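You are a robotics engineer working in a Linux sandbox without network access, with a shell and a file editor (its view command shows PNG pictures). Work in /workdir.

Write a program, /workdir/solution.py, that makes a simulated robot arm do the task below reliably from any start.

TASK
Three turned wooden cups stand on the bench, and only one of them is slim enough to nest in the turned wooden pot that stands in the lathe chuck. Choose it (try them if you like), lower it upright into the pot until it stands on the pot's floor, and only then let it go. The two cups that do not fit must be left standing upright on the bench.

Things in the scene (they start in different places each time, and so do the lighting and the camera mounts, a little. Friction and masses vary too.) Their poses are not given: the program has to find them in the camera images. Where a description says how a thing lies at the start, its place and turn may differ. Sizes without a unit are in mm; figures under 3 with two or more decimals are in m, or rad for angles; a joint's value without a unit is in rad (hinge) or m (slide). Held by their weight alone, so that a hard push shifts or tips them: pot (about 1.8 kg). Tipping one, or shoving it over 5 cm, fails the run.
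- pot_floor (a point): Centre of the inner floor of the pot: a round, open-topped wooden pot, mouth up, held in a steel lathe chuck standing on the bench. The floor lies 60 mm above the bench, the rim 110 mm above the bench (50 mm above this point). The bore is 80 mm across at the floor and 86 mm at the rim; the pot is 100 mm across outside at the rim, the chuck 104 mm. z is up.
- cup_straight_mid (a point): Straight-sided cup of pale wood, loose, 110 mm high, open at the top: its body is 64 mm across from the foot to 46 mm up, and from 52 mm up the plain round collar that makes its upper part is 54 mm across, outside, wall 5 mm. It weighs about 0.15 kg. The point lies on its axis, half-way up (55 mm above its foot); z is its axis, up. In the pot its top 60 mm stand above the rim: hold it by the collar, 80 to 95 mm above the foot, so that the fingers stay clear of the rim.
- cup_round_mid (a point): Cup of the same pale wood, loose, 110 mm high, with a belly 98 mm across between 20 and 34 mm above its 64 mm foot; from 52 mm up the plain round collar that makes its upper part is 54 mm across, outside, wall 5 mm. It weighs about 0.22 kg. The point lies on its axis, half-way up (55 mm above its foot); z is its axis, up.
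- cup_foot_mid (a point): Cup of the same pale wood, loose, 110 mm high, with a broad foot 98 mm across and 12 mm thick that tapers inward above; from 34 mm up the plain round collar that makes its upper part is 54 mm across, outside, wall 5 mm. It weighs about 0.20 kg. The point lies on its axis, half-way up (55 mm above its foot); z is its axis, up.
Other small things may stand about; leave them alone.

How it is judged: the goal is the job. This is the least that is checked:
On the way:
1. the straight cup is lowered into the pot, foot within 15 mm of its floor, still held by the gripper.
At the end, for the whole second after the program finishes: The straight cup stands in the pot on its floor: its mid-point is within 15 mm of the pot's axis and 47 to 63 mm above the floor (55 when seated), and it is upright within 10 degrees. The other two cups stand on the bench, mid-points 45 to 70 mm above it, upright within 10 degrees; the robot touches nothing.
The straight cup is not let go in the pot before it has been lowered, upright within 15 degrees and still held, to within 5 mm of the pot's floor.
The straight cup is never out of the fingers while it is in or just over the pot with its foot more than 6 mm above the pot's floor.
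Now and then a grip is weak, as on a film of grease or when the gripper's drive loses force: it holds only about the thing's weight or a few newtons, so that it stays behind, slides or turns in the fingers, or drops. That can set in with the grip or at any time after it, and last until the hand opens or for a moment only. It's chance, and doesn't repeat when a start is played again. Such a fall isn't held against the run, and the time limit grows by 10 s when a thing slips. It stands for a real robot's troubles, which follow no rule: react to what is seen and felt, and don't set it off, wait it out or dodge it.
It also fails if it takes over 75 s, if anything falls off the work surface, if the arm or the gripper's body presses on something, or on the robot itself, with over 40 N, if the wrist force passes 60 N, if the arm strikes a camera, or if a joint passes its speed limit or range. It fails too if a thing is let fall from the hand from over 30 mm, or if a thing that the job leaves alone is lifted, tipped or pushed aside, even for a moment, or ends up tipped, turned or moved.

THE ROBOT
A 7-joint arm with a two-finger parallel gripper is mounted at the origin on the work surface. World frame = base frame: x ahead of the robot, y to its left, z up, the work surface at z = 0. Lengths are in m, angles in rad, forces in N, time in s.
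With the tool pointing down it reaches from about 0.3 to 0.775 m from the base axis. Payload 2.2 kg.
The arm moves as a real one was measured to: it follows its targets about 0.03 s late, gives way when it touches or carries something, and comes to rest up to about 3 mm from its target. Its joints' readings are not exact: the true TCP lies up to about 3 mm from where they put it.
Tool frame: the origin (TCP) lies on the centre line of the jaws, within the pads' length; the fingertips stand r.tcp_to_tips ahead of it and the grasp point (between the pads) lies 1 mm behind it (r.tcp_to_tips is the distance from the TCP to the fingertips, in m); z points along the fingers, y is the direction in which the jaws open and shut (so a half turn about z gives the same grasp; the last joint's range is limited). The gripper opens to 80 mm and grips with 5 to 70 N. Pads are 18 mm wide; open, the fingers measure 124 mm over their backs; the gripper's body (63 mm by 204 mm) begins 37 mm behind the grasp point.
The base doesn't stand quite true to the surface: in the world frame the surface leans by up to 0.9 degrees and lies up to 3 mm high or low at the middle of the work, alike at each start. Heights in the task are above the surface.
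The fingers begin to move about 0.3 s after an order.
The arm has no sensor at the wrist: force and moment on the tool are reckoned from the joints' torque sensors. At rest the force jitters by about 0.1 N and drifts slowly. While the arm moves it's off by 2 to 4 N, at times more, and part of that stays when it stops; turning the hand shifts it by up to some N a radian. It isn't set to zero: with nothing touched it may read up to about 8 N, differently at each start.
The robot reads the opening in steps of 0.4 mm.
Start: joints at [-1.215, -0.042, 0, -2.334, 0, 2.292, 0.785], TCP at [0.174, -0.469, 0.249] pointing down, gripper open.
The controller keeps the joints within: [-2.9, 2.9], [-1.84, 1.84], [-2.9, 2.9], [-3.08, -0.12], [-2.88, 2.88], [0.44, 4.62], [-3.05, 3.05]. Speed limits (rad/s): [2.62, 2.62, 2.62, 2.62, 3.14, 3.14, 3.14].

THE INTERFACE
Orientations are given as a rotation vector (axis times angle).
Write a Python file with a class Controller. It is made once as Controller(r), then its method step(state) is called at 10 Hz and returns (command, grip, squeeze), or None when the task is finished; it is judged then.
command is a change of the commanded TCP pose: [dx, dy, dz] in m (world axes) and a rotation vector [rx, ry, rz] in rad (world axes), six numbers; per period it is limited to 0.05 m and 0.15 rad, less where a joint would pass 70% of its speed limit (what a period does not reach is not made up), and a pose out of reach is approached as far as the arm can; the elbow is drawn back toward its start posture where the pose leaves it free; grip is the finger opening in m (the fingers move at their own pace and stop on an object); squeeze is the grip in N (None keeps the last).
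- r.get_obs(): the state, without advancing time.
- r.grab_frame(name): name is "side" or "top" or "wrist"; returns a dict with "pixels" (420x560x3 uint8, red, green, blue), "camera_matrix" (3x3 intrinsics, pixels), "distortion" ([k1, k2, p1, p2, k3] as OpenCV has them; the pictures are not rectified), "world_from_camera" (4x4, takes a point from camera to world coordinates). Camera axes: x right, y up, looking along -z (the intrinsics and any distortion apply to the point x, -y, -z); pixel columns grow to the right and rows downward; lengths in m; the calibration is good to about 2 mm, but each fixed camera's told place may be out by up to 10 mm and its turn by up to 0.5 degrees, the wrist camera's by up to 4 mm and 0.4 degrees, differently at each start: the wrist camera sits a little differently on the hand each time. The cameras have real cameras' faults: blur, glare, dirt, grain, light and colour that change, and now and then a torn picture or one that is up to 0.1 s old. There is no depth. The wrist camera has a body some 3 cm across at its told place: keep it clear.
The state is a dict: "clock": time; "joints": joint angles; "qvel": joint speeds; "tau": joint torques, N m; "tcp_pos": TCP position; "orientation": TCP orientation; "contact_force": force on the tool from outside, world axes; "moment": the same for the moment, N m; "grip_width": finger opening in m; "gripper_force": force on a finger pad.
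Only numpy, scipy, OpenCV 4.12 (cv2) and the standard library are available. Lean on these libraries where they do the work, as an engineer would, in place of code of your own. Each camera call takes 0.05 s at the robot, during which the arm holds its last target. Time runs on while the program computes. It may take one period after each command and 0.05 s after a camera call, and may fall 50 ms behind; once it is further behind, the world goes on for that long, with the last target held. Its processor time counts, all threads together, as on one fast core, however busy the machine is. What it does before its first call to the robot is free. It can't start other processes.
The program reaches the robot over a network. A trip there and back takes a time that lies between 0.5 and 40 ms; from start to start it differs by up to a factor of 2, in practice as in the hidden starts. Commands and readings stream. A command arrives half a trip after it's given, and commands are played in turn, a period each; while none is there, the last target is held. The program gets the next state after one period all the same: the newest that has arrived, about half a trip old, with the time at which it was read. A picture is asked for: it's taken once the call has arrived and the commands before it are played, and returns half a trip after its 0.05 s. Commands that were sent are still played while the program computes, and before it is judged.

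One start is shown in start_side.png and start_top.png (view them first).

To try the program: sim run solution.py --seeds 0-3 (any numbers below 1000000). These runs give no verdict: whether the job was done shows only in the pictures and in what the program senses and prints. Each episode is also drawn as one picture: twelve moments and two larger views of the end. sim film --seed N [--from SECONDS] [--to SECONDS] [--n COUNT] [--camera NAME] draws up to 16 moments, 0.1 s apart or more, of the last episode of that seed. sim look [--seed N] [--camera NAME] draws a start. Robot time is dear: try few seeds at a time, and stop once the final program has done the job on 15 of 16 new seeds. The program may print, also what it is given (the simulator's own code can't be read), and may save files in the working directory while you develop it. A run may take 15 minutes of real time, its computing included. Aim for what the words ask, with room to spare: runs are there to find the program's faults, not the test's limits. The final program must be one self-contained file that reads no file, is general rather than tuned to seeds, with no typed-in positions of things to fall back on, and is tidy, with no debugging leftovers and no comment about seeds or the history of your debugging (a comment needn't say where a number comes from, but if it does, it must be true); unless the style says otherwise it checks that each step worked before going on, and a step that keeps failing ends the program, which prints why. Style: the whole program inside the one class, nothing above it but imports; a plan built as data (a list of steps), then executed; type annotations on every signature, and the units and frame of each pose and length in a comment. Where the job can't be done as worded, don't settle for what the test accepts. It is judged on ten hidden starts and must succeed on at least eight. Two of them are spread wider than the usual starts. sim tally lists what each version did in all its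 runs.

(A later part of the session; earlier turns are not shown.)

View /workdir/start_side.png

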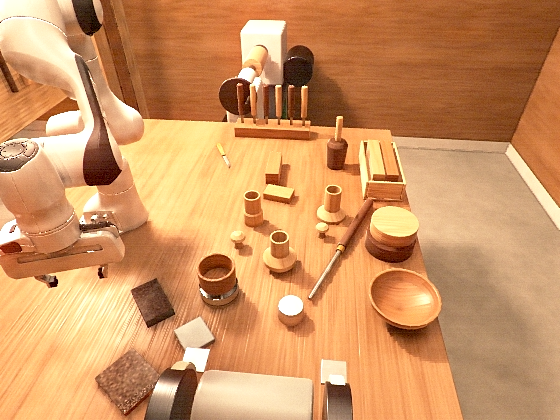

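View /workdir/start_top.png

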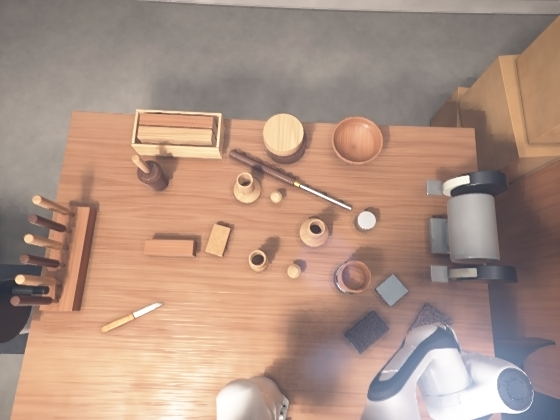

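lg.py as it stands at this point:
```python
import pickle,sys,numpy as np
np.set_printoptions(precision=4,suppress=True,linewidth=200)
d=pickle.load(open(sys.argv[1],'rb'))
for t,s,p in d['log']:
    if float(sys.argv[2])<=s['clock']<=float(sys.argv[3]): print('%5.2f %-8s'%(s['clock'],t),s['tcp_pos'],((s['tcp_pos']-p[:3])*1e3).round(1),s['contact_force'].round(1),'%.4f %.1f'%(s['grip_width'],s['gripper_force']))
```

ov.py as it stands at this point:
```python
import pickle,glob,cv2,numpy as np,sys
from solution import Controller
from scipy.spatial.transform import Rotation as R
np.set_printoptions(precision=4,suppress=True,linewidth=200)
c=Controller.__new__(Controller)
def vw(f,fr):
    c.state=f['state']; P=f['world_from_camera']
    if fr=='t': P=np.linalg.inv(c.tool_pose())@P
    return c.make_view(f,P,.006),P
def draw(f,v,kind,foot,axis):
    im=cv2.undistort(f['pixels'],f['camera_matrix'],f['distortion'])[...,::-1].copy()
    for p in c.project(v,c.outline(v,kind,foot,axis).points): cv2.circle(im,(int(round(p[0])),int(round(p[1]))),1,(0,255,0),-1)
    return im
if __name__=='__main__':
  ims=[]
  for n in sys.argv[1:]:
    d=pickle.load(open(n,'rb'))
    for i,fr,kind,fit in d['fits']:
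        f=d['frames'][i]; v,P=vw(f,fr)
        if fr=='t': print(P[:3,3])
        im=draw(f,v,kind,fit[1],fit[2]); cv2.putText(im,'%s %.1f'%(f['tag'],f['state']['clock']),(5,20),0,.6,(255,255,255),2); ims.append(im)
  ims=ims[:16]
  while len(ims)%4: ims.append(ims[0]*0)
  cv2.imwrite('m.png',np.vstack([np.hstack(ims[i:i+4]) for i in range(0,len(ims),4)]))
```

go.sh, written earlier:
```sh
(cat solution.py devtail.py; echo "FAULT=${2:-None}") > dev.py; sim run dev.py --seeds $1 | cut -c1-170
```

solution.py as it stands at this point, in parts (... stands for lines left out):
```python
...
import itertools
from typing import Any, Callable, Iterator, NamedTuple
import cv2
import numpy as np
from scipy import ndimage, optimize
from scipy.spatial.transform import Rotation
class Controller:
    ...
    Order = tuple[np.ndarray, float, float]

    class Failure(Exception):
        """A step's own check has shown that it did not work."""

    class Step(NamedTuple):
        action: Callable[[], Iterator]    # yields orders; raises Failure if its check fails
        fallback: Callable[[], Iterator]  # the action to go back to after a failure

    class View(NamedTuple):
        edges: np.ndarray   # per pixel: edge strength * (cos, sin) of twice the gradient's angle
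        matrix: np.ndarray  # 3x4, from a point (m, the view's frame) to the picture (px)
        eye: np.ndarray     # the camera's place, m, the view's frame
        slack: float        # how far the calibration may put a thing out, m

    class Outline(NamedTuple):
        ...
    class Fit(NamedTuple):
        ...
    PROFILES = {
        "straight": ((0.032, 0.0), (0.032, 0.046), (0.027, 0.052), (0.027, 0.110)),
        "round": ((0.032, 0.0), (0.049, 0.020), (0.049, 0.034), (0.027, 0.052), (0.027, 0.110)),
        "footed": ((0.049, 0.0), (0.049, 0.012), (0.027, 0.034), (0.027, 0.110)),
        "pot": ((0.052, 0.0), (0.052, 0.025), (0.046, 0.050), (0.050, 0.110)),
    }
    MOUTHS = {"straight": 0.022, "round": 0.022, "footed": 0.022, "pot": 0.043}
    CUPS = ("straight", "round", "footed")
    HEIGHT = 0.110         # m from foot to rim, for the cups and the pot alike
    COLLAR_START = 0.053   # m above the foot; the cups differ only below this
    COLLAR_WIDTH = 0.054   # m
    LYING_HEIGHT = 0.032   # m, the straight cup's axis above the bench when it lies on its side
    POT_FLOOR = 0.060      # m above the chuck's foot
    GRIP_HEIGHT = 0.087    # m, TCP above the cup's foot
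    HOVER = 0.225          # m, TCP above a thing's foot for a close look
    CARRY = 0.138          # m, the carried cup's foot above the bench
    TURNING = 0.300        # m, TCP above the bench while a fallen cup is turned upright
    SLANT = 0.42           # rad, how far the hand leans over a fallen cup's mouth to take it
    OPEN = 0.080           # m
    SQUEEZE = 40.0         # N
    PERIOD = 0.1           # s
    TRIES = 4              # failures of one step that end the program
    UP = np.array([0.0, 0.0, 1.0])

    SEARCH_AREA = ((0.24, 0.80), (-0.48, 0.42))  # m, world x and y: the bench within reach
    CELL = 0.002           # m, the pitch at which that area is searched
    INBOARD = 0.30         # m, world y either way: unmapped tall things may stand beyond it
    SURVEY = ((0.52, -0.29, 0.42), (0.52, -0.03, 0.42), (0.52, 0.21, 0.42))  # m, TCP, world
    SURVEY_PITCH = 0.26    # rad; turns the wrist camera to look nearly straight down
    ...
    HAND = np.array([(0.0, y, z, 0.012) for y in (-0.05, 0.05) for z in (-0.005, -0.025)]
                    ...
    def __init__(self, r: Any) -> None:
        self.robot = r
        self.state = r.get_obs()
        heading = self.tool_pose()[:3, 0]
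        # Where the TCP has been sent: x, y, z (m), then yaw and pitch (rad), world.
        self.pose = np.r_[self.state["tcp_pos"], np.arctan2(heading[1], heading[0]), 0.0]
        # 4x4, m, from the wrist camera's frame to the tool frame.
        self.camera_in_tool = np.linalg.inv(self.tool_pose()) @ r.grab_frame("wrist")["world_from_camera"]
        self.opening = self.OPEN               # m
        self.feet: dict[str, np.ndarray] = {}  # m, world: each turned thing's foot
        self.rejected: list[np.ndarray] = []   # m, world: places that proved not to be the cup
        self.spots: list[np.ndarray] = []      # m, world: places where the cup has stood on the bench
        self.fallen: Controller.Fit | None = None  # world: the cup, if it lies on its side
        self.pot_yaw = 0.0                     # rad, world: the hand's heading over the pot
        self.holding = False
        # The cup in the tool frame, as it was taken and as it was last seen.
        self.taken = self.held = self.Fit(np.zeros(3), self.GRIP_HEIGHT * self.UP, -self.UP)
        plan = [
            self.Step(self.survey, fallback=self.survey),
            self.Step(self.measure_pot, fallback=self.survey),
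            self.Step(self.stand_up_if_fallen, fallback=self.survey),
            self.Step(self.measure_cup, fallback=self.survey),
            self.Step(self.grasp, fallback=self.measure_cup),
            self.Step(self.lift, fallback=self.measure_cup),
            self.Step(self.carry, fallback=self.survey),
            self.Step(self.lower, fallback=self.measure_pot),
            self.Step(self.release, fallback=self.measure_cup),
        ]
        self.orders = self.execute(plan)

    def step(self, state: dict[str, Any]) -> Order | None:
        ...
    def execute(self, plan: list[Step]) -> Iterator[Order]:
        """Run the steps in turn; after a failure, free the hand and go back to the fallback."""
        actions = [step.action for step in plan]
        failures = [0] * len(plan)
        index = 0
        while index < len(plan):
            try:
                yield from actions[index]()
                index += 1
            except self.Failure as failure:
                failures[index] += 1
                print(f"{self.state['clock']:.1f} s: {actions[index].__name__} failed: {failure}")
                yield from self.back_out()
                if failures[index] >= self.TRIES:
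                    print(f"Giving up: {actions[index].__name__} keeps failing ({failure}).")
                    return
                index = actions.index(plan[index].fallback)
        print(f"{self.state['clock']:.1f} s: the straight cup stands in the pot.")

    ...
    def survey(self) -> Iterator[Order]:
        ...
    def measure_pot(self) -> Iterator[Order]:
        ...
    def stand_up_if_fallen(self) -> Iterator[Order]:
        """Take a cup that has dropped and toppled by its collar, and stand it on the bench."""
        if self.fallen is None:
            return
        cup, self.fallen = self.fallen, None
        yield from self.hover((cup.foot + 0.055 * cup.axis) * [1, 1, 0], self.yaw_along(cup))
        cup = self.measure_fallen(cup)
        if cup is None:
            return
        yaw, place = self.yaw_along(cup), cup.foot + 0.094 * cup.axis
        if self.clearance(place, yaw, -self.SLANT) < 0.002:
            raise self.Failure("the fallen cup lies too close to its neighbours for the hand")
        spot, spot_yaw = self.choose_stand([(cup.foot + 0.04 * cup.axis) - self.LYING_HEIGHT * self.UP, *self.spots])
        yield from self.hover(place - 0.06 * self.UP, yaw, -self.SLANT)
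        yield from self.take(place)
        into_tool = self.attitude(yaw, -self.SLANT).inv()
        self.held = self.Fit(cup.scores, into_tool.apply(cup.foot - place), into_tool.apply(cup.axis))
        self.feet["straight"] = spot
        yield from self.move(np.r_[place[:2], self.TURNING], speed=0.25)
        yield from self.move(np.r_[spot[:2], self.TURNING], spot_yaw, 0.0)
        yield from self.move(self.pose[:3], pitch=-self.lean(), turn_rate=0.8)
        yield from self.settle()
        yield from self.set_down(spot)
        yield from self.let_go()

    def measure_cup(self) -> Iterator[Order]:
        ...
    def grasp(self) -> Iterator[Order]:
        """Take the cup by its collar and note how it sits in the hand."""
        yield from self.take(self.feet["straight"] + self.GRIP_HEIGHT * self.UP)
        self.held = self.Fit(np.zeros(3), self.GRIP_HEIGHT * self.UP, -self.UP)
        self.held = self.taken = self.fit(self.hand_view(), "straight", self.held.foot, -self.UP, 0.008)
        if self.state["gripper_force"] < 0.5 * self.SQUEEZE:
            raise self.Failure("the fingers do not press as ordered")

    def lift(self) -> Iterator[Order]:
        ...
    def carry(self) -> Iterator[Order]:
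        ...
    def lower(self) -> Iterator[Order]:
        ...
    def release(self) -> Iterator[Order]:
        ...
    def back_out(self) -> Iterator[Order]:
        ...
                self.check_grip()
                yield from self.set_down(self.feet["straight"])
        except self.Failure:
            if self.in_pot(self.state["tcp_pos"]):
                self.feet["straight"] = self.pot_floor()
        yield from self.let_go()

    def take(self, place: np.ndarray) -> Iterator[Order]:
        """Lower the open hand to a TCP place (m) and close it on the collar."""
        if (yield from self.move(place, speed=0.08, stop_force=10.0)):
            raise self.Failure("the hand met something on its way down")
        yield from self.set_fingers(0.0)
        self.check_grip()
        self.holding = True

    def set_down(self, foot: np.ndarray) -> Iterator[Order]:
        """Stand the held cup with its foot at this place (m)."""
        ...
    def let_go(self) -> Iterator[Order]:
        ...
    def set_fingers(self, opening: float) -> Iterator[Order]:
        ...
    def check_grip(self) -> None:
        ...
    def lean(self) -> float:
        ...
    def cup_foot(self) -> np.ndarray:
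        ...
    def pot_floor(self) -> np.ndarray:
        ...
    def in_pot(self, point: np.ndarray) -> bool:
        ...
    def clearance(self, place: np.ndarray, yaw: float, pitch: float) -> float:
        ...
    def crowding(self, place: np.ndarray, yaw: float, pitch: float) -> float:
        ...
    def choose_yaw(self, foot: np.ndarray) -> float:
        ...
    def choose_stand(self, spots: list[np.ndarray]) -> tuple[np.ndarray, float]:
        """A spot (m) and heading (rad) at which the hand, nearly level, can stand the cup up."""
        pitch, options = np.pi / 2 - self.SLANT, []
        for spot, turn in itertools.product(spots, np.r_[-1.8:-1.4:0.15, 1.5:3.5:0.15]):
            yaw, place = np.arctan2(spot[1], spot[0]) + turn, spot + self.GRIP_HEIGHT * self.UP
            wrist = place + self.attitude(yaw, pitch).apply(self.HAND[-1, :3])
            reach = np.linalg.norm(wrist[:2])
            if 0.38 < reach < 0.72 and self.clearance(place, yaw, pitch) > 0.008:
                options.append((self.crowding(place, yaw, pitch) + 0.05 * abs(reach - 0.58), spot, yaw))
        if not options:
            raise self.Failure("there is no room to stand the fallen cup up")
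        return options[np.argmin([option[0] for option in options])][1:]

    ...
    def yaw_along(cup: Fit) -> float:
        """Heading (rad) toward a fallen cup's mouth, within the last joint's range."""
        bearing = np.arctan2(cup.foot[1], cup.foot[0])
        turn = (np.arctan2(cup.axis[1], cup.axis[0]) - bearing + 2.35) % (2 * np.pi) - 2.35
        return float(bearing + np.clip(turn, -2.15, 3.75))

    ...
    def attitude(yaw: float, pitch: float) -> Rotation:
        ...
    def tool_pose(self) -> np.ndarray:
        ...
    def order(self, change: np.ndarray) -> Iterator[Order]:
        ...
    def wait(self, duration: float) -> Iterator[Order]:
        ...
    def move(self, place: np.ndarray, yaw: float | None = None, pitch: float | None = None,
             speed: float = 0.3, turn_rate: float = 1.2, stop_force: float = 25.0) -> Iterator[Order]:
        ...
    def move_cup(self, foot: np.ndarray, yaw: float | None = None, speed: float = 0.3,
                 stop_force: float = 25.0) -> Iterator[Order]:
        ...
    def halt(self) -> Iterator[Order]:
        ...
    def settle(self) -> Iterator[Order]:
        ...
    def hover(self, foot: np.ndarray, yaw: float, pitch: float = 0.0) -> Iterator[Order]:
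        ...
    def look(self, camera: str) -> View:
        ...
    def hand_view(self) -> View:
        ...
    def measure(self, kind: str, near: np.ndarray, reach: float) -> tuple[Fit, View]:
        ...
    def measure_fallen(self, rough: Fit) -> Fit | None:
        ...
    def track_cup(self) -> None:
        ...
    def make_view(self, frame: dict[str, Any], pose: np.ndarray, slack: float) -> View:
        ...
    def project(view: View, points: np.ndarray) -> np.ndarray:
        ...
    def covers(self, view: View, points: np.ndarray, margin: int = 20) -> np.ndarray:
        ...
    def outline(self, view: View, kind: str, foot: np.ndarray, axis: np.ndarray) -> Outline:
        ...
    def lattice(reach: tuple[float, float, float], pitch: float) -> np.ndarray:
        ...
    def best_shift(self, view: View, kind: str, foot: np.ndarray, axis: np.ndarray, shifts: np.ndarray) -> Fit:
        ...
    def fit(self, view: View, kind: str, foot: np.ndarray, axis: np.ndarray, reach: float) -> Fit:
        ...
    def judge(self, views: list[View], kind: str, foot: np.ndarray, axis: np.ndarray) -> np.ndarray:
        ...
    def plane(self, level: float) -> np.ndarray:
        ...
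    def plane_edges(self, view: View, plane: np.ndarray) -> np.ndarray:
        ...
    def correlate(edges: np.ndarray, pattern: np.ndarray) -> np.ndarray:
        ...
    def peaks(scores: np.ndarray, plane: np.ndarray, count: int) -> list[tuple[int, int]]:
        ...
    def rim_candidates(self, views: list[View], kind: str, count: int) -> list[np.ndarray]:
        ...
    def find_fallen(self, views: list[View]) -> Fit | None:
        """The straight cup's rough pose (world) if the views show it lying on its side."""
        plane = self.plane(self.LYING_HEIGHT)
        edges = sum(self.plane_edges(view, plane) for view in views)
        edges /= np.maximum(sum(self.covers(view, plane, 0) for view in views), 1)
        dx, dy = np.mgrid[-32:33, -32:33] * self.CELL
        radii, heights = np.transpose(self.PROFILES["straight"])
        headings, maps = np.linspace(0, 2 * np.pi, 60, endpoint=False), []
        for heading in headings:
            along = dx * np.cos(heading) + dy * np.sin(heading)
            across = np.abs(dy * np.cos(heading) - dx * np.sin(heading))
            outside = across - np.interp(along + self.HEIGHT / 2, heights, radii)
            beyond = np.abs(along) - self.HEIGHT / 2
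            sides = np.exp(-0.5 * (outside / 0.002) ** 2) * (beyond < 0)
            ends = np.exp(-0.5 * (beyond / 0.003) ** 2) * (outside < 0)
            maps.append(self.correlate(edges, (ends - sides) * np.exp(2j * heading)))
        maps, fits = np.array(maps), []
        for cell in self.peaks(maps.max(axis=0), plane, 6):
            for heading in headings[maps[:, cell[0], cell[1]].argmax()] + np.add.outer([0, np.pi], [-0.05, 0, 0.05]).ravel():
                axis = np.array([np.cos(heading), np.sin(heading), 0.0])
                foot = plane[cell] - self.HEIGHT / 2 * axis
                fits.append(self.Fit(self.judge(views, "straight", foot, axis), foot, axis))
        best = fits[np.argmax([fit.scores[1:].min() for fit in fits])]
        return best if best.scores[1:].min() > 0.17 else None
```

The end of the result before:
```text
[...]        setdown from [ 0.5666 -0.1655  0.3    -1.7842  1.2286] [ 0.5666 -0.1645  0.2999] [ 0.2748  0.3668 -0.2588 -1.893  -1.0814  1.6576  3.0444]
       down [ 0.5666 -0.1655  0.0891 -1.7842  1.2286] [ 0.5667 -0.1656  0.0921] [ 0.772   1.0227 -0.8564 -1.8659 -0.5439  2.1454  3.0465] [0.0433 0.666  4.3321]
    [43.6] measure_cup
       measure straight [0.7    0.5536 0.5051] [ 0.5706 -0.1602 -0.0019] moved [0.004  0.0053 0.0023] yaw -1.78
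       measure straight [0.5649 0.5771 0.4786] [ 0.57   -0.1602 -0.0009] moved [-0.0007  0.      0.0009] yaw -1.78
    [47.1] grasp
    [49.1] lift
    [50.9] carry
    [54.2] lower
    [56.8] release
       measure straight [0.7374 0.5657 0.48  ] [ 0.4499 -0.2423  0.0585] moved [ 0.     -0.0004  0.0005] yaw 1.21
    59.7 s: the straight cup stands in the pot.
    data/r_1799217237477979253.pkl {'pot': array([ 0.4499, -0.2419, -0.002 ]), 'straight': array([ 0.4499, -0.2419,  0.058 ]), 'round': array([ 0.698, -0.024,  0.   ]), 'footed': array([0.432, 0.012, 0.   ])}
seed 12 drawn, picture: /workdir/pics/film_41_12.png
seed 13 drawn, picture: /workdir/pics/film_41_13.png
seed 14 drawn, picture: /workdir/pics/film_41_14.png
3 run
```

```bash
cd /workdir; sim film --seed 13 --from 27 --to 44 --n 16 --camera side; sim film --seed 12 --from 40 --to 46 --n 8 --camera side; python3 lg.py data/r_1799217257362713122.pkl 43.5 46; cat > t6.py <<'E'
from ov import *
d=pickle.load(open('data/r_1799217257362713122.pkl','rb'))
for t,s,p in d['log']:
    if 41<s['clock']<45.5: print('%.1f'%s['clock'],s['joints'],(c.attitude(*p[3:])*R.from_rotvec(s['orientation']).inv()).magnitude().round(3))
F=[f for f in d['frames'] if f['tag']=='survey'][5:10]
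i,fr,k,fit=[x for x in d['fits'] if abs(x[3][2][2])<.5][0]; v,_=vw(d['frames'][i],'w'); print(fit)
cv2.imwrite('m.png',np.hstack([f['pixels'][...,::-1] for f in F[2:]]+[draw(d['frames'][i],v,k,fit[1],fit[2])]))
E
python3 t6.py | awk 'NR%3==0'
```

View /workdir/m.png

```text
picture: /workdir/pics/part_0_13.png
picture: /workdir/pics/part_1_12.png
43.59 stand_up_if_fallen [ 0.3854 -0.0968  0.1974] [-0.2  0.3 11.2] [ 2.   2.9 -0.2] 0.0802 0.0
43.69 stand_up_if_fallen [ 0.3852 -0.0975  0.1922] [-0.4 -0.3 13.8] [2.1 3.1 1.1] 0.0802 0.0
43.79 stand_up_if_fallen [ 0.3852 -0.0971  0.1833] [-0.5  0.1 12.8] [1.9 3.8 0.9] 0.0802 0.0
43.89 stand_up_if_fallen [ 0.3855 -0.0963  0.1751] [-0.2  0.8 12.4] [0.7 3.6 0.2] 0.0802 0.0
43.99 stand_up_if_fallen [ 0.3855 -0.0965  0.1675] [-0.1  0.6 12.7] [ 1.3  3.7 -0.1] 0.0802 0.0
44.09 stand_up_if_fallen [ 0.3853 -0.0966  0.1597] [-0.3  0.5 12.8] [2.2 3.3 0. ] 0.0802 0.0
44.19 stand_up_if_fallen [ 0.3851 -0.0962  0.1517] [-0.6  0.9 12.6] [ 1.7  4.4 -0.2] 0.0802 0.0
44.29 stand_up_if_fallen [ 0.385  -0.096   0.1438] [-0.6  1.2 12.6] [0.9 3.3 0.2] 0.0802 0.0
44.39 stand_up_if_fallen [ 0.3852 -0.096   0.136 ] [-0.4  1.1 12.7] [0.9 2.2 0.8] 0.0802 0.0
44.49 stand_up_if_fallen [ 0.3853 -0.096   0.1282] [-0.3  1.1 12.7] [1.3 3.5 0.9] 0.0802 0.0
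44.59 stand_up_if_fallen [ 0.3854 -0.0959  0.1203] [-0.3  1.2 12.6] [1.3 3.8 1.1] 0.0802 0.0
44.69 stand_up_if_fallen [ 0.3855 -0.0959  0.1123] [-0.1  1.3 12.6] [1.8 4.1 0.3] 0.0802 0.0
44.79 stand_up_if_fallen [ 0.3856 -0.0959  0.1044] [-0.   1.2 12.5] [2.1 3.6 0.3] 0.0802 0.0
44.89 stand_up_if_fallen [ 0.3855 -0.0964  0.0965] [-0.1  0.8 12.4] [ 1.1  3.5 -1.1] 0.0802 0.0
44.99 stand_up_if_fallen [ 0.3854 -0.0966  0.0889] [-0.2  0.6 12.6] [ 2.2  3.6 -0.7] 0.0802 0.0
45.09 stand_up_if_fallen [ 0.3856 -0.0963  0.081 ] [-0.1  0.9 12.6] [2.  4.3 0.8] 0.0802 0.0
45.19 stand_up_if_fallen [ 0.3856 -0.0964  0.0729] [-0.   0.7 12.4] [1.3 3.3 0.6] 0.0802 0.0
45.29 stand_up_if_fallen [ 0.3858 -0.0966  0.0652] [0.2 0.5 3. ] [-11.2   5.7  30.9] 0.0798 17.1
45.39 stand_up_if_fallen [ 0.3893 -0.0966  0.0655] [3.  0.5 3. ] [-6.3  4.  19.4] 0.0798 10.3
45.49 stand_up_if_fallen [ 0.3882 -0.097   0.0655] [ 2.   0.1 -3.1] [-4.8  4.1 15.1] 0.0798 8.0
45.59 stand_up_if_fallen [ 0.3877 -0.0967  0.0663] [  1.4   0.4 -14.3] [-0.4  3.1  1.6] 0.0798 1.2
45.69 stand_up_if_fallen [ 0.3891 -0.0945  0.0723] [  2.9   2.7 -26.3] [ 1.4  4.6 -2.9] 0.0802 0.0
45.79 stand_up_if_fallen [ 0.3916 -0.0959  0.0878] [  5.3   1.3 -28.9] [ 2.6  3.4 -1.2] 0.0802 0.0
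45.89 stand_up_if_fallen [ 0.3898 -0.0974  0.1048] [  3.5  -0.3 -29.9] [ 1.9  3.1 -0.9] 0.0802 0.0
45.99 stand_up_if_fallen [ 0.3882 -0.0977  0.1211] [  1.9  -0.5 -31.6] [ 0.5  3.6 -2.3] 0.0802 0.0
Traceback (most recent call last):
  File "/workdir/t6.py", line 4, in <module>
    if 41<s['clock']<45.5: print('%.1f'%s['clock'],s['joints'],(c.attitude(*p[3:])*R.from_rotvec(s['orientation']).inv()).magnitude().round(3))
                                                               ^^^^^^^^^^^^^^^^^^^^^^^^^^^^^^^^^^^^^^^^^^^^^^^^^^^^^^^^^^^^^^^^^^^^^^^^^^^^
AttributeError: 'float' object has no attribute 'round'
```

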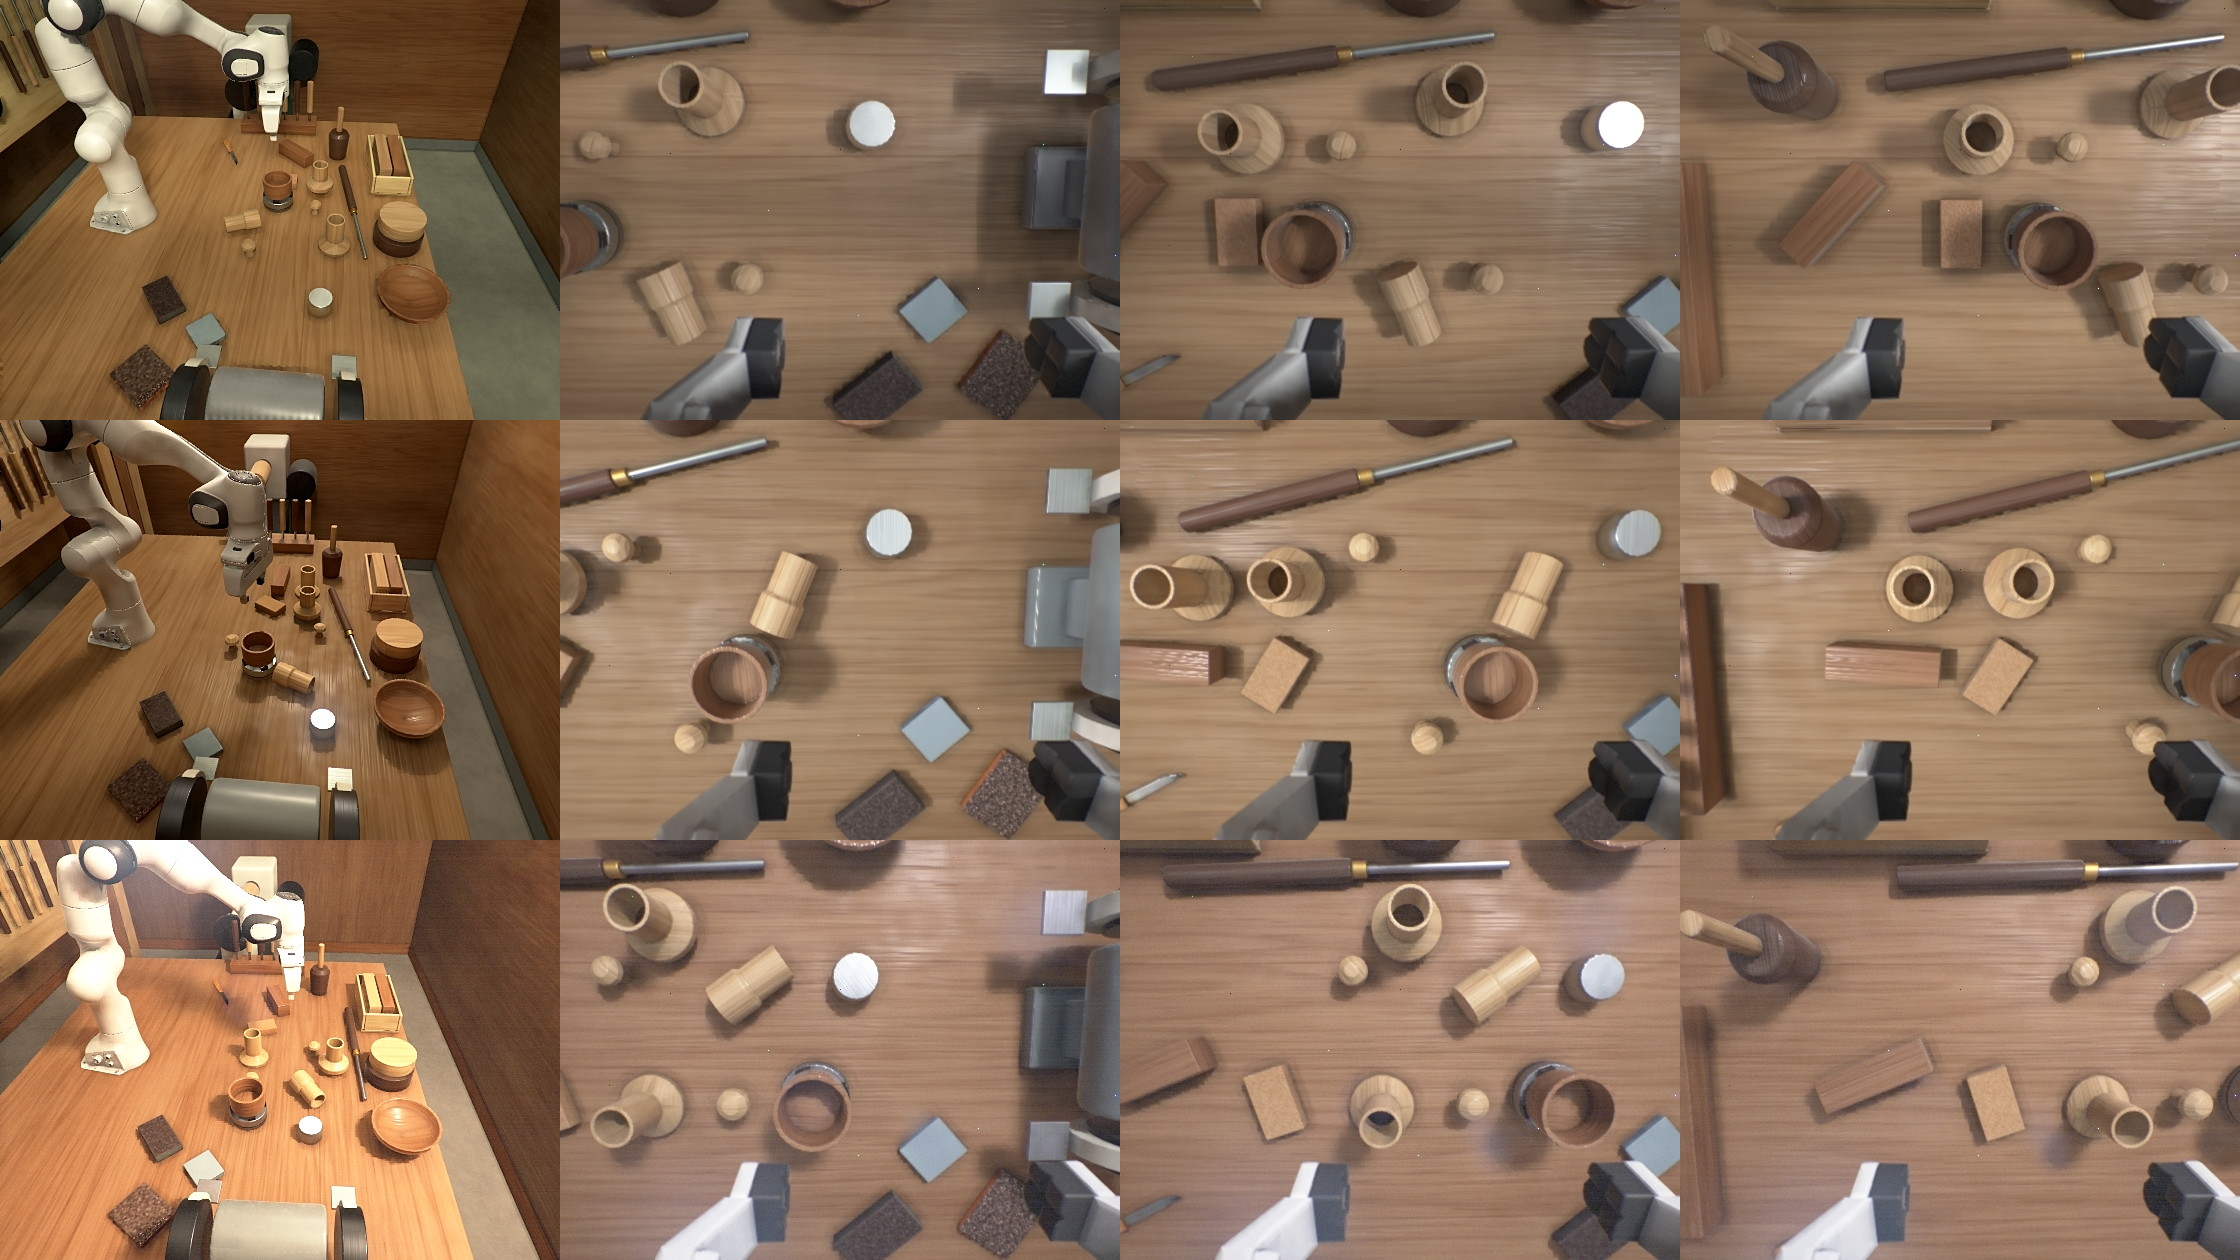

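```bash
cd /workdir; sed -i 's/.magnitude().round(3)/.magnitude()/' t6.py; python3 t6.py | awk 'NR%6==0'
```

View /workdir/m.png

View /workdir/pics/part_0_13.png

```text
41.6 [ 0.1126 -0.2486 -0.2979 -2.6247 -0.1055  2.3834 -2.9759] 0.01802484473424218
42.7 [ 0.4453 -0.4157 -0.8044 -2.8162 -0.1969  2.7028 -3.0498] 0.08475074909392208
43.3 [ 0.5835 -0.5238 -1.0834 -2.8889 -0.3533  2.8446 -3.0478] 0.002219827264215944
43.9 [ 0.7131 -0.4677 -1.2259 -2.8903 -0.3762  2.9269 -3.0444] 0.0032208539663690847
44.5 [ 1.1054 -0.3937 -1.651  -2.8821 -0.4254  3.103  -3.0456] 0.004888767115722552
45.1 [ 1.627  -0.3967 -2.1865 -2.8477 -0.4585  3.2744 -3.0467] 0.003296497376221418
```

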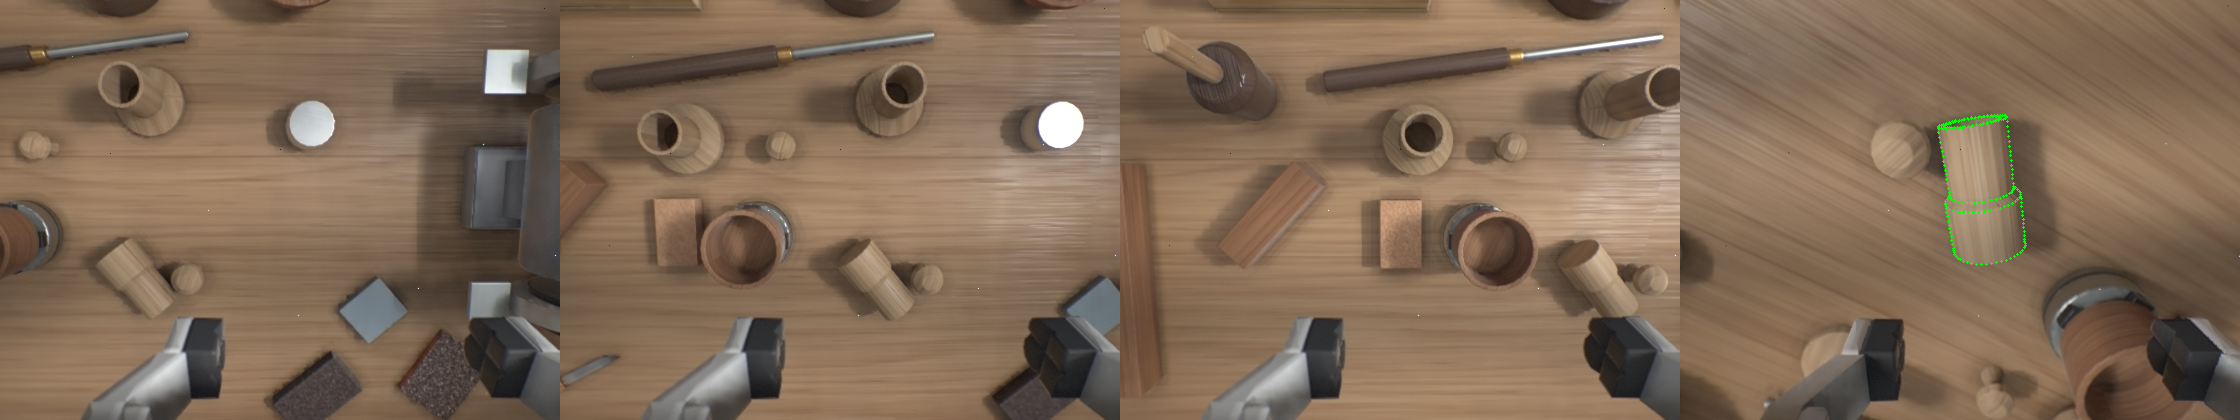

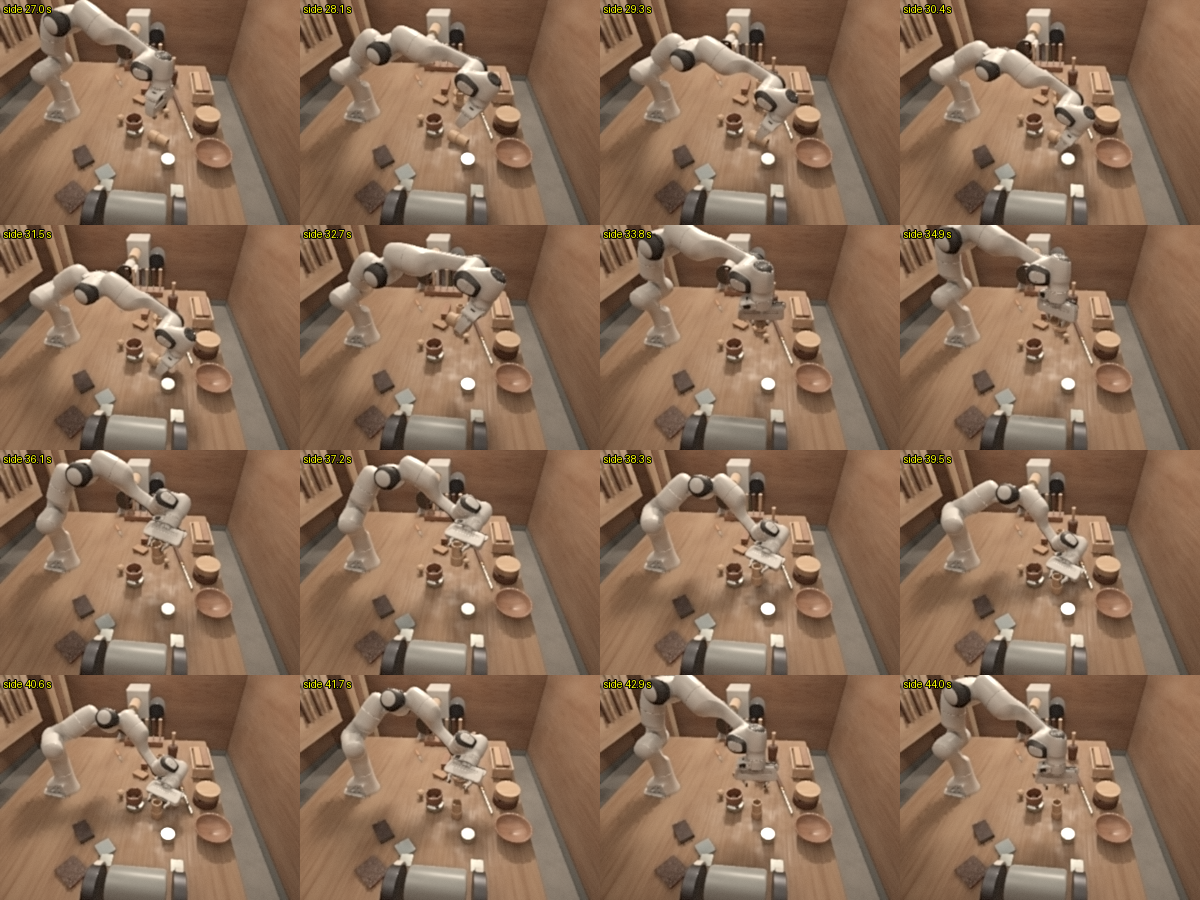

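```bash
cd /workdir; cat > t7.py <<'E'
from ov import *
d=pickle.load(open('data/r_1799217257362713122.pkl','rb')); F=[f for f in d['frames'] if f['tag']=='survey']
for k in (5,10,15):
    V=[c.make_view(f,f['world_from_camera'],.006 if f['name']=='wrist' else .014) for f in F[k:k+5]]
    print(c.find_fallen(V[2:]))
    for p in c.rim_candidates(V,'straight',6): print(p,np.array([c.judge(V,kk,p,c.UP).sum() for kk in c.CUPS]),c.judge(V,'straight',p,c.UP))
E
python3 t7.py
```

```text
None
[ 0.678 -0.086  0.   ] [1.1509 1.3272 1.4749] [0.6627 0.3949 0.0933]
[0.624 0.202 0.   ] [1.1364 1.43   1.2154] [0.5998 0.3977 0.139 ]
[ 0.628 -0.316  0.   ] [0.9374 0.8712 0.9106] [0.1979 0.3944 0.345 ]
[ 0.63  -0.366  0.   ] [0.5171 0.4711 0.4829] [0.17   0.2196 0.1275]
[0.662 0.396 0.   ] [0.7442 0.7188 0.7215] [0.3034 0.293  0.1478]
[ 0.436 -0.12   0.   ] [0.524  0.5202 0.5133] [0.2465 0.1761 0.1015]
Fit(scores=array([0.    , 0.4334, 0.321 ]), foot=array([ 0.4528, -0.0395,  0.032 ]), axis=array([-0.7786, -0.6275,  0.    ]))
[ 0.684 -0.08   0.   ] [1.1882 1.312  1.4459] [0.6726 0.4062 0.1094]
[0.624 0.202 0.   ] [1.0808 1.3942 1.2097] [0.5899 0.3449 0.146 ]
[ 0.624 -0.362  0.   ] [0.5896 0.5308 0.4996] [0.1723 0.2698 0.1474]
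[0.49  0.134 0.   ] [0.6209 0.6461 0.6168] [0.2118 0.221  0.1881]
[0.658 0.404 0.   ] [0.582  0.5645 0.5664] [0.2637 0.1902 0.1281]
[ 0.436 -0.12   0.   ] [0.538  0.505  0.5157] [0.2552 0.1887 0.0941]
Fit(scores=array([0.    , 0.3996, 0.3333]), foot=array([ 0.4528, -0.0395,  0.032 ]), axis=array([-0.7786, -0.6275,  0.    ]))
[ 0.678 -0.086  0.   ] [1.1647 1.3376 1.4746] [0.6598 0.4027 0.1022]
[0.624 0.202 0.   ] [1.1947 1.5466 1.3146] [0.6126 0.4183 0.1638]
[ 0.63  -0.316  0.   ] [1.1511 1.0579 1.1053] [0.2534 0.5211 0.3767]
[0.492 0.118 0.   ] [0.7235 0.7213 0.7443] [0.2788 0.2694 0.1753]
[0.66  0.394 0.   ] [0.7255 0.7198 0.71  ] [0.2919 0.3082 0.1254]
[ 0.624 -0.366  0.   ] [0.5372 0.4804 0.4816] [0.1752 0.2234 0.1386]
```

```bash
cd /workdir; cat > t7.py <<'E'
from ov import *
src=open('solution.py').read().replace("        best = fits[np.argmax([fit.scores[1:].min() for fit in fits])]","        best = fits[np.argmax([fit.scores[1:].min() for fit in fits])]\n        for i,cell in enumerate(self.peaks(maps.max(axis=0), plane, 6)): print(plane[cell], maps.max(axis=0)[cell], headings[maps[:,cell[0],cell[1]].argmax()].round(2), np.array([f.scores[1:] for f in fits[6*i:6*i+6]]).round(2).tolist())")
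g={}; exec(src,g); c=g['Controller'].__new__(g['Controller'])
d=pickle.load(open('data/r_1799217257362713122.pkl','rb')); F=[f for f in d['frames'] if f['tag']=='survey']
for k in (5,10):
    V=[c.make_view(f,f['world_from_camera'],.006 if f['name']=='wrist' else .014) for f in F[k:k+5]]
    print(c.find_fallen(V[2:]))
E
python3 t7.py
```

```text
[0.482 0.224 0.032] 0.4007540936484165 0.0 [[0.5, 0.04], [0.54, 0.05], [0.49, 0.07], [0.43, 0.16], [0.47, 0.12], [0.43, 0.14]]
[ 0.63  -0.416  0.032] 0.2535739835041293 4.61 [[0.35, 0.04], [0.38, 0.05], [0.42, 0.05], [0.16, 0.06], [0.17, 0.06], [0.22, 0.04]]
[ 0.462 -0.42   0.032] 0.24240187038181302 1.68 [[0.03, 0.11], [0.03, 0.12], [0.02, 0.13], [0.4, -0.07], [0.38, -0.04], [0.34, -0.09]]
[ 0.538 -0.418  0.032] 0.23824617874876097 1.47 [[0.1, 0.05], [0.1, 0.03], [0.08, 0.01], [0.34, -0.05], [0.41, -0.08], [0.44, -0.05]]
[ 0.684 -0.474  0.032] 0.23660051581888697 1.57 [[0.19, 0.03], [0.2, 0.04], [0.19, 0.02], [0.31, 0.0], [0.31, -0.03], [0.22, 0.06]]
[0.622 0.1   0.032] 0.23135667121986048 1.57 [[0.36, 0.02], [0.36, 0.06], [0.33, 0.06], [0.24, 0.12], [0.22, 0.12], [0.19, 0.12]]
None
[0.482 0.224 0.032] 0.3909194653323674 0.0 [[0.47, 0.04], [0.51, 0.06], [0.45, 0.09], [0.46, 0.15], [0.48, 0.13], [0.43, 0.16]]
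[ 0.628 -0.422  0.032] 0.266421344063013 4.61 [[0.33, 0.03], [0.37, 0.05], [0.42, 0.05], [0.16, 0.01], [0.14, 0.06], [0.19, 0.04]]
[0.478 0.168 0.032] 0.24350170491590656 3.04 [[0.22, 0.07], [0.28, 0.08], [0.31, 0.05], [0.26, -0.02], [0.25, -0.01], [0.26, -0.0]]
[ 0.57  -0.422  0.032] 0.2419704251229193 1.57 [[0.13, 0.05], [0.13, 0.06], [0.12, 0.05], [0.4, -0.11], [0.43, -0.1], [0.39, -0.08]]
[ 0.684 -0.476  0.032] 0.24165273820619623 1.57 [[0.2, 0.09], [0.21, 0.08], [0.17, 0.04], [0.31, 0.01], [0.37, -0.06], [0.36, -0.06]]
[ 0.41  -0.074  0.032] 0.22451833720824677 3.77 [[0.42, 0.11], [0.43, 0.23], [0.43, 0.32], [0.35, 0.02], [0.4, -0.02], [0.44, -0.03]]
Fit(scores=array([0.    , 0.4334, 0.321 ]), foot=array([ 0.4528, -0.0395,  0.032 ]), axis=array([-0.7786, -0.6275,  0.    ]))
```

```bash
cd /workdir; cat > t8.py <<'E'
from ov import *
S=[('data/r_1799217257362713122.pkl',5,(.41,-.074)),('data/r_1799217257362713122.pkl',10,(.41,-.074)),('data/r_1799217231338008878.pkl',5,(.6,-.2)),('data/r_1799217237477979253.pkl',5,(.58,-.177)),('data/r_1799216678143612698.pkl',5,(.378,-.032)),('data/r_1799216672806190888.pkl',5,(.574,-.198)),('data/r_1799216681276577864.pkl',5,(.616,-.15))]
for n,k,tr in S:
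    d=pickle.load(open(n,'rb')); F=[f for f in d['frames'] if f['tag']=='survey']
    views=[c.make_view(f,f['world_from_camera'],.006) for f in F[k+2:k+5]]
    plane=c.plane(.032); E=sum(c.plane_edges(v,plane) for v in views)/np.maximum(sum(c.covers(v,plane,0) for v in views),1)
    dx,dy=np.mgrid[-32:33,-32:33]*.002; radii,heights=np.transpose(c.PROFILES['straight']); M=[]
    for h in np.linspace(0,2*np.pi,60,endpoint=False):
        al=dx*np.cos(h)+dy*np.sin(h); ac=dy*np.cos(h)-dx*np.sin(h)
        out=np.abs(ac)-np.interp(al+.055,heights,radii); be=np.abs(al)-.055
        si=np.exp(-.5*(out/.002)**2)*(be<0); en=np.exp(-.5*(be/.003)**2)*(out<0); p=(en-si)*np.exp(2j*h)
        M.append([c.correlate(E,p*m) for m in ((al>0)&(ac>0),(al>0)&(ac<=0),(al<=0)&(ac>0),(al<=0)&(ac<=0))]+[c.correlate(E,-si*np.exp(2j*h)),c.correlate(E,en*np.exp(2j*h))])
    M=np.array(M); o=[]
    for nm,m in dict(all=M[:,:4].mean(1),quad=M[:,:4].min(1),lr=np.minimum(M[:,0]+M[:,2],M[:,1]+M[:,3]),fb=np.minimum(M[:,0]+M[:,1],M[:,2]+M[:,3]),se=M[:,4:].min(1)).items():
        cs=c.peaks(m.max(0),plane,20); r=[i for i,x in enumerate(cs) if np.linalg.norm(plane[x][:2]-tr)<.012]; o.append((nm,r))
    print(o)
E
python3 t8.py
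```

```text
[('all', [7]), ('quad', [3]), ('lr', [6]), ('fb', [4]), ('se', [])]
[('all', [5]), ('quad', [5]), ('lr', [5]), ('fb', [4]), ('se', [])]
[('all', [1]), ('quad', [1]), ('lr', [1]), ('fb', [1]), ('se', [])]
[('all', [1]), ('quad', [1]), ('lr', [1]), ('fb', [1]), ('se', [])]
[('all', [3]), ('quad', [1]), ('lr', [1]), ('fb', [1]), ('se', [])]
[('all', [0]), ('quad', [1]), ('lr', [1]), ('fb', [1]), ('se', [])]
[('all', [4]), ('quad', [2]), ('lr', [2]), ('fb', [3]), ('se', [])]
```

```bash
cd /workdir; python3 - <<'E'
s=open('solution.py').read()
def sub(a,b):
    global s
    assert s.count(a)==1,a; s=s.replace(a,b)
sub('''        for cell in self.peaks(maps.max(axis=0), plane, 6):
            for heading in headings[maps[:, cell[0], cell[1]].argmax()] + np.add.outer([0, np.pi], [-0.05, 0, 0.05]).ravel():
''','''        for cell in self.peaks(maps.max(axis=0), plane, 14):
            rough = headings[maps[:, cell[0], cell[1]].argmax()]
            for heading in rough + np.add.outer([0.0, np.pi], [-0.05, 0.0, 0.05]).ravel():
''')
sub("np.r_[-1.8:-1.4:0.15, 1.5:3.5:0.15]","np.r_[-1.4, 1.4:3.4:0.15]")
sub("np.clip(turn, -2.15, 3.75)","np.clip(turn, -2.05, 3.6)")
sub('''        into_tool = self.attitude(yaw, -self.SLANT).inv()
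        self.held = self.Fit(cup.scores, into_tool.apply(cup.foot - place), into_tool.apply(cup.axis))
''','''        # The closing jaws bring the cup's axis into the tool's x-z plane.
        axis = self.attitude(yaw, -self.SLANT).inv().apply([np.cos(yaw), np.sin(yaw), cup.axis[2]])
        self.held = self.Fit(cup.scores, -self.FALLEN_GRIP * axis, axis)
''')
sub("cup.foot + 0.094 * cup.axis","cup.foot + self.FALLEN_GRIP * cup.axis")
sub('''    SLANT =''','''    FALLEN_GRIP = 0.094    # m from a fallen cup's foot to the TCP, along the cup's axis
    SLANT =''')
sub('''        yield from self.hover(place - 0.06 * self.UP, yaw, -self.SLANT)
        yield from self.take(place)
''','''        yield from self.hover(place - 0.06 * self.UP, yaw, -self.SLANT)
        yield from self.take(place, (0.07, 0.12), (0.0, 0.035))
''')
sub('''self.take(self.feet["straight"] + self.GRIP_HEIGHT * self.UP)''','''self.take(self.feet["straight"] + self.GRIP_HEIGHT * self.UP, (0.0, 0.06))''')
sub('''    def take(self, place: np.ndarray) -> Iterator[Order]:
        """Lower the open hand to a TCP place (m) and close it on the collar."""
        if (yield from self.move(place, speed=0.08, stop_force=10.0)):
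            raise self.Failure("the hand met something on its way down")
''','''    def take(self, place: np.ndarray, *legs: tuple[float, float]) -> Iterator[Order]:
        """Lower the open hand to a TCP place (m) and close it on the collar.

        Each leg of the way down is the height above place at which it ends (m) and its speed (m/s).
        """
        for height, speed in legs:
            if (yield from self.move(place + height * self.UP, speed=speed, stop_force=9.0)):
                raise self.Failure("the hand met something on its way down")
''')
sub('''        fallback: Callable[[], Iterator]  # the action to go back to after a failure
''','''        fallback: Callable[[], Iterator]  # the action to go back to after a failure
        tries: int = 4                    # this many failures end the program
''')
sub("    TRIES = 4              # failures of one step that end the program\n","")
sub("self.TRIES","plan[index].tries")
sub("self.Step(self.stand_up_if_fallen, fallback=self.survey)","self.Step(self.stand_up_if_fallen, fallback=self.survey, tries=2)")
open('solution.py','w').write(s)
E
sh go.sh 17-19 "('carry',4)" | grep -v " hand \[" | grep -v "measure pot"
```

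```text
seed 17: ran (38.72 s, 2.92 s of it while the program computed)
  peaks (forces smoothed over 0.04 s; joint_speed as a share of its limit): {'wrist_N': 4.37, 'joint_speed': 0.29}
  printed:
    [0.1] survey
    [5.0] measure_pot
    [7.4] stand_up_if_fallen
    [7.4] measure_cup
       measure straight [0.6999 0.556  0.4982] [ 0.5595 -0.0576  0.0007] moved [-0.0005  0.0004  0.0007] yaw -0.10
       measure straight [0.5713 0.4701 0.4514] [ 0.5595 -0.0576  0.002 ] moved [0.     0.     0.0013] yaw -0.10
    [10.5] grasp
    [12.7] lift
    [14.3] carry
       forced open 14.8167 [ 0.5656 -0.0347  0.229 ]
       forced open 14.9167 [ 0.5716 -0.0159  0.2284]
    15.5 s: carry failed: the cup's collar is not between the fingers
    [17.2] survey
    [22.1] measure_pot
    [24.4] stand_up_if_fallen
    [24.4] measure_cup
       measure straight [0.6701 0.5523 0.5275] [0.6104 0.0893 0.0621] moved [ 0.0044 -0.0027  0.0021] yaw 0.05
       measure straight [0.6058 0.5045 0.5385] [0.6108 0.0893 0.0643] moved [0.0004 0.     0.0021] yaw 0.05
    [27.3] grasp
    [29.5] lift
    [30.8] carry
    [31.7] lower
    [34.5] release
       measure straight [0.6771 0.5611 0.519 ] [0.6109 0.0939 0.0619] moved [ 0.0005 -0.0004 -0.0033] yaw 0.05
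    37.2 s: the straight cup stands in the pot.
    data/r_1799217480283942602.pkl {'pot': array([0.6104, 0.0943, 0.0052]), 'straight': array([0.6104, 0.0943, 0.0652]), 'round': array([ 0.382, -0.352,  0.   ]), 'footed': array([ 0.698, -0.156,  0.   ])}
seed 18: stopped at 85.00 s: out of time (85.0 s, 8.35 s of it while the program computed)
  peaks (forces smoothed over 0.04 s; joint_speed as a share of its limit): {'wrist_N': 29.8, 'joint_speed': 0.72}
  printed:
    [0.1] survey
    [5.1] measure_pot
    [8.2] stand_up_if_fallen
    [8.2] measure_cup
       measure straight [0.7217 0.3576 0.2819] [0.6529 0.1963 0.0032] moved [-0.0031 -0.0057  0.0032] yaw 0.50
       measure straight [0.5716 0.4605 0.231 ] [0.6529 0.1963 0.0045] moved [0.     0.     0.0013] yaw 0.50
    [12.3] grasp
    [14.6] lift
    15.2 s: lift failed: the cup has slid 22 mm and turned -0.00 rad
       setdown from [0.6529 0.1963 0.1115 0.4987 0.    ] [0.6528 0.1959 0.1127] [ 0.2798  0.6651  0.0134 -1.6718 -0.0118  2.3356  0.585 ]
    [18.1] measure_cup
       measure straight [0.7244 0.3002 0.2506] [0.66   0.1877 0.0048] moved [ 0.0071 -0.0085  0.0003] yaw 0.29
       measure straight [0.5438 0.494  0.2106] [0.6593 0.1875 0.0045] moved [-0.0007 -0.0003 -0.0003] yaw 0.29
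    [20.7] grasp
    [22.9] lift
    [24.6] carry
       forced open 25.125 [0.6544 0.1644 0.2242]
       forced open 25.225 [0.6496 0.144  0.2247]
    25.8 s: carry failed: the cup's collar is not between the fingers
    [27.5] survey
    [32.2] measure_pot
    [36.3] stand_up_if_fallen
       fallen Fit(scores=array([0.    , 0.516 , 0.3519]), foot=array([ 0.6366, -0.0284,  0.032 ]), axis=array([ 0.9344, -0.3562,  0.    ])) Fit(scores=array([0.5967, 0.5217, 0.3335]), foot=array([ 0.63  , -0.022 ,  0.0319]), axis=array([ 0.
       clearance 0.08473095322439692
       stand (array([ 0.667 , -0.0373, -0.0032]), np.float64(-1.4559270844316097))
       setdown from [ 0.667  -0.0373  0.3    -1.4559  1.2286] [ 0.7919 -0.0278  0.3253] [ 0.2748  1.4317 -0.69   -0.1198 -0.5493  1.4509  2.3394]
       down [ 0.7893 -0.0318  0.1728 -1.4559  1.2286] [ 0.7966 -0.0261  0.1755] [ 0.338   1.5527 -0.8086 -0.2907 -0.3704  1.5905  2.509 ] [-4.9286 -7.149  24.6508]
    [53.3] measure_cup
    55.4 s: measure_cup failed: the outline of the straight shape is not where it was expected
    [56.4] survey
    [61.6] measure_pot
    [65.7] stand_up_if_fallen
       fallen Fit(scores=array([0.    , 0.4838, 0.2959]), foot=array([ 0.7367, -0.0077,  0.032 ]), axis=array([-0.9945,  0.1045,  0.    ])) None
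    [68.6] measure_cup
    71.7 s: measure_cup failed: the outline of the straight shape is not where it was expected
    data/r_1799217547775779228.pkl {'pot': array([ 0.5212, -0.3383, -0.0012]), 'straight': array([ 0.654, -0.314,  0.   ]), 'round': array([ 0.492, -0.094,  0.   ]), 'footed': array([ 0.592, -0.21 ,  0.   ])}
    [72.7] survey
    [77.7] measure_pot
    [82.0] stand_up_if_fallen
       fallen Fit(scores=array([0.4745, 0.449 , 0.1783]), foot=array([ 0.7427, -0.0097,  0.032 ]), axis=array([-0.9945,  0.1045,  0.    ])) Fit(scores=array([0.6044, 0.4801, 0.2641]), foot=array([ 0.7449, -0.0102,  0.0315]), axis=array([-0.
       clearance 0.04384413555357125
       stand (array([0.6529, 0.1963, 0.0045]), np.float64(1.6920000080010302))
seed 19: ran (50.44 s, 4.48 s of it while the program computed)
  peaks (forces smoothed over 0.04 s; joint_speed as a share of its limit): {'wrist_N': 7.04, 'joint_speed': 0.65}
  printed:
    [0.1] survey
    [5.1] measure_pot
    [8.3] stand_up_if_fallen
    [8.3] measure_cup
       measure straight [0.713  0.4123 0.4373] [0.4333 0.0433 0.    ] moved [-0.0027  0.0013  0.    ] yaw 0.10
       measure straight [0.5827 0.5387 0.4228] [0.4327 0.0433 0.0013] moved [-0.0007  0.      0.0013] yaw 0.10
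    [12.1] grasp
    [14.2] lift
    [16.0] carry
       forced open 16.525 [0.4297 0.0209 0.2223]
       forced open 16.625 [0.4268 0.0009 0.2227]
    17.2 s: carry failed: the cup's collar is not between the fingers
    [18.9] survey
    [23.5] measure_pot
    [27.7] stand_up_if_fallen
       fallen Fit(scores=array([0.    , 0.3295, 0.2582]), foot=array([0.5243, 0.1785, 0.032 ]), axis=array([-0.9881, -0.1541,  0.    ])) None
    [30.6] measure_cup
       measure straight [0.6945 0.556  0.501 ] [ 0.3792 -0.1297 -0.0029] moved [-0.0008 -0.0017 -0.0029] yaw -0.32
       measure straight [0.5821 0.5284 0.5196] [ 0.3792 -0.1291 -0.0003] moved [0.     0.0007 0.0027] yaw -0.32
    [37.0] grasp
    [39.2] lift
    [41.0] carry
    [43.2] lower
    [46.0] release
       measure straight [0.7558 0.5324 0.3238] [ 0.3757 -0.3432  0.0563] moved [ 0.0008  0.     -0.0027] yaw 1.27
    48.9 s: the straight cup stands in the pot.
    data/r_1799217493685999280.pkl {'pot': array([ 0.3749, -0.3432, -0.0011]), 'straight': array([ 0.3749, -0.3432,  0.0589]), 'round': array([0.652, 0.288, 0.   ]), 'footed': array([ 0.528, -0.214,  0.   ])}
seed 17 drawn, picture: /workdir/pics/film_44_17.png
seed 18 drawn, picture: /workdir/pics/film_44_18.png
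seed 19 drawn, picture: /workdir/pics/film_44_19.png
3 run
```

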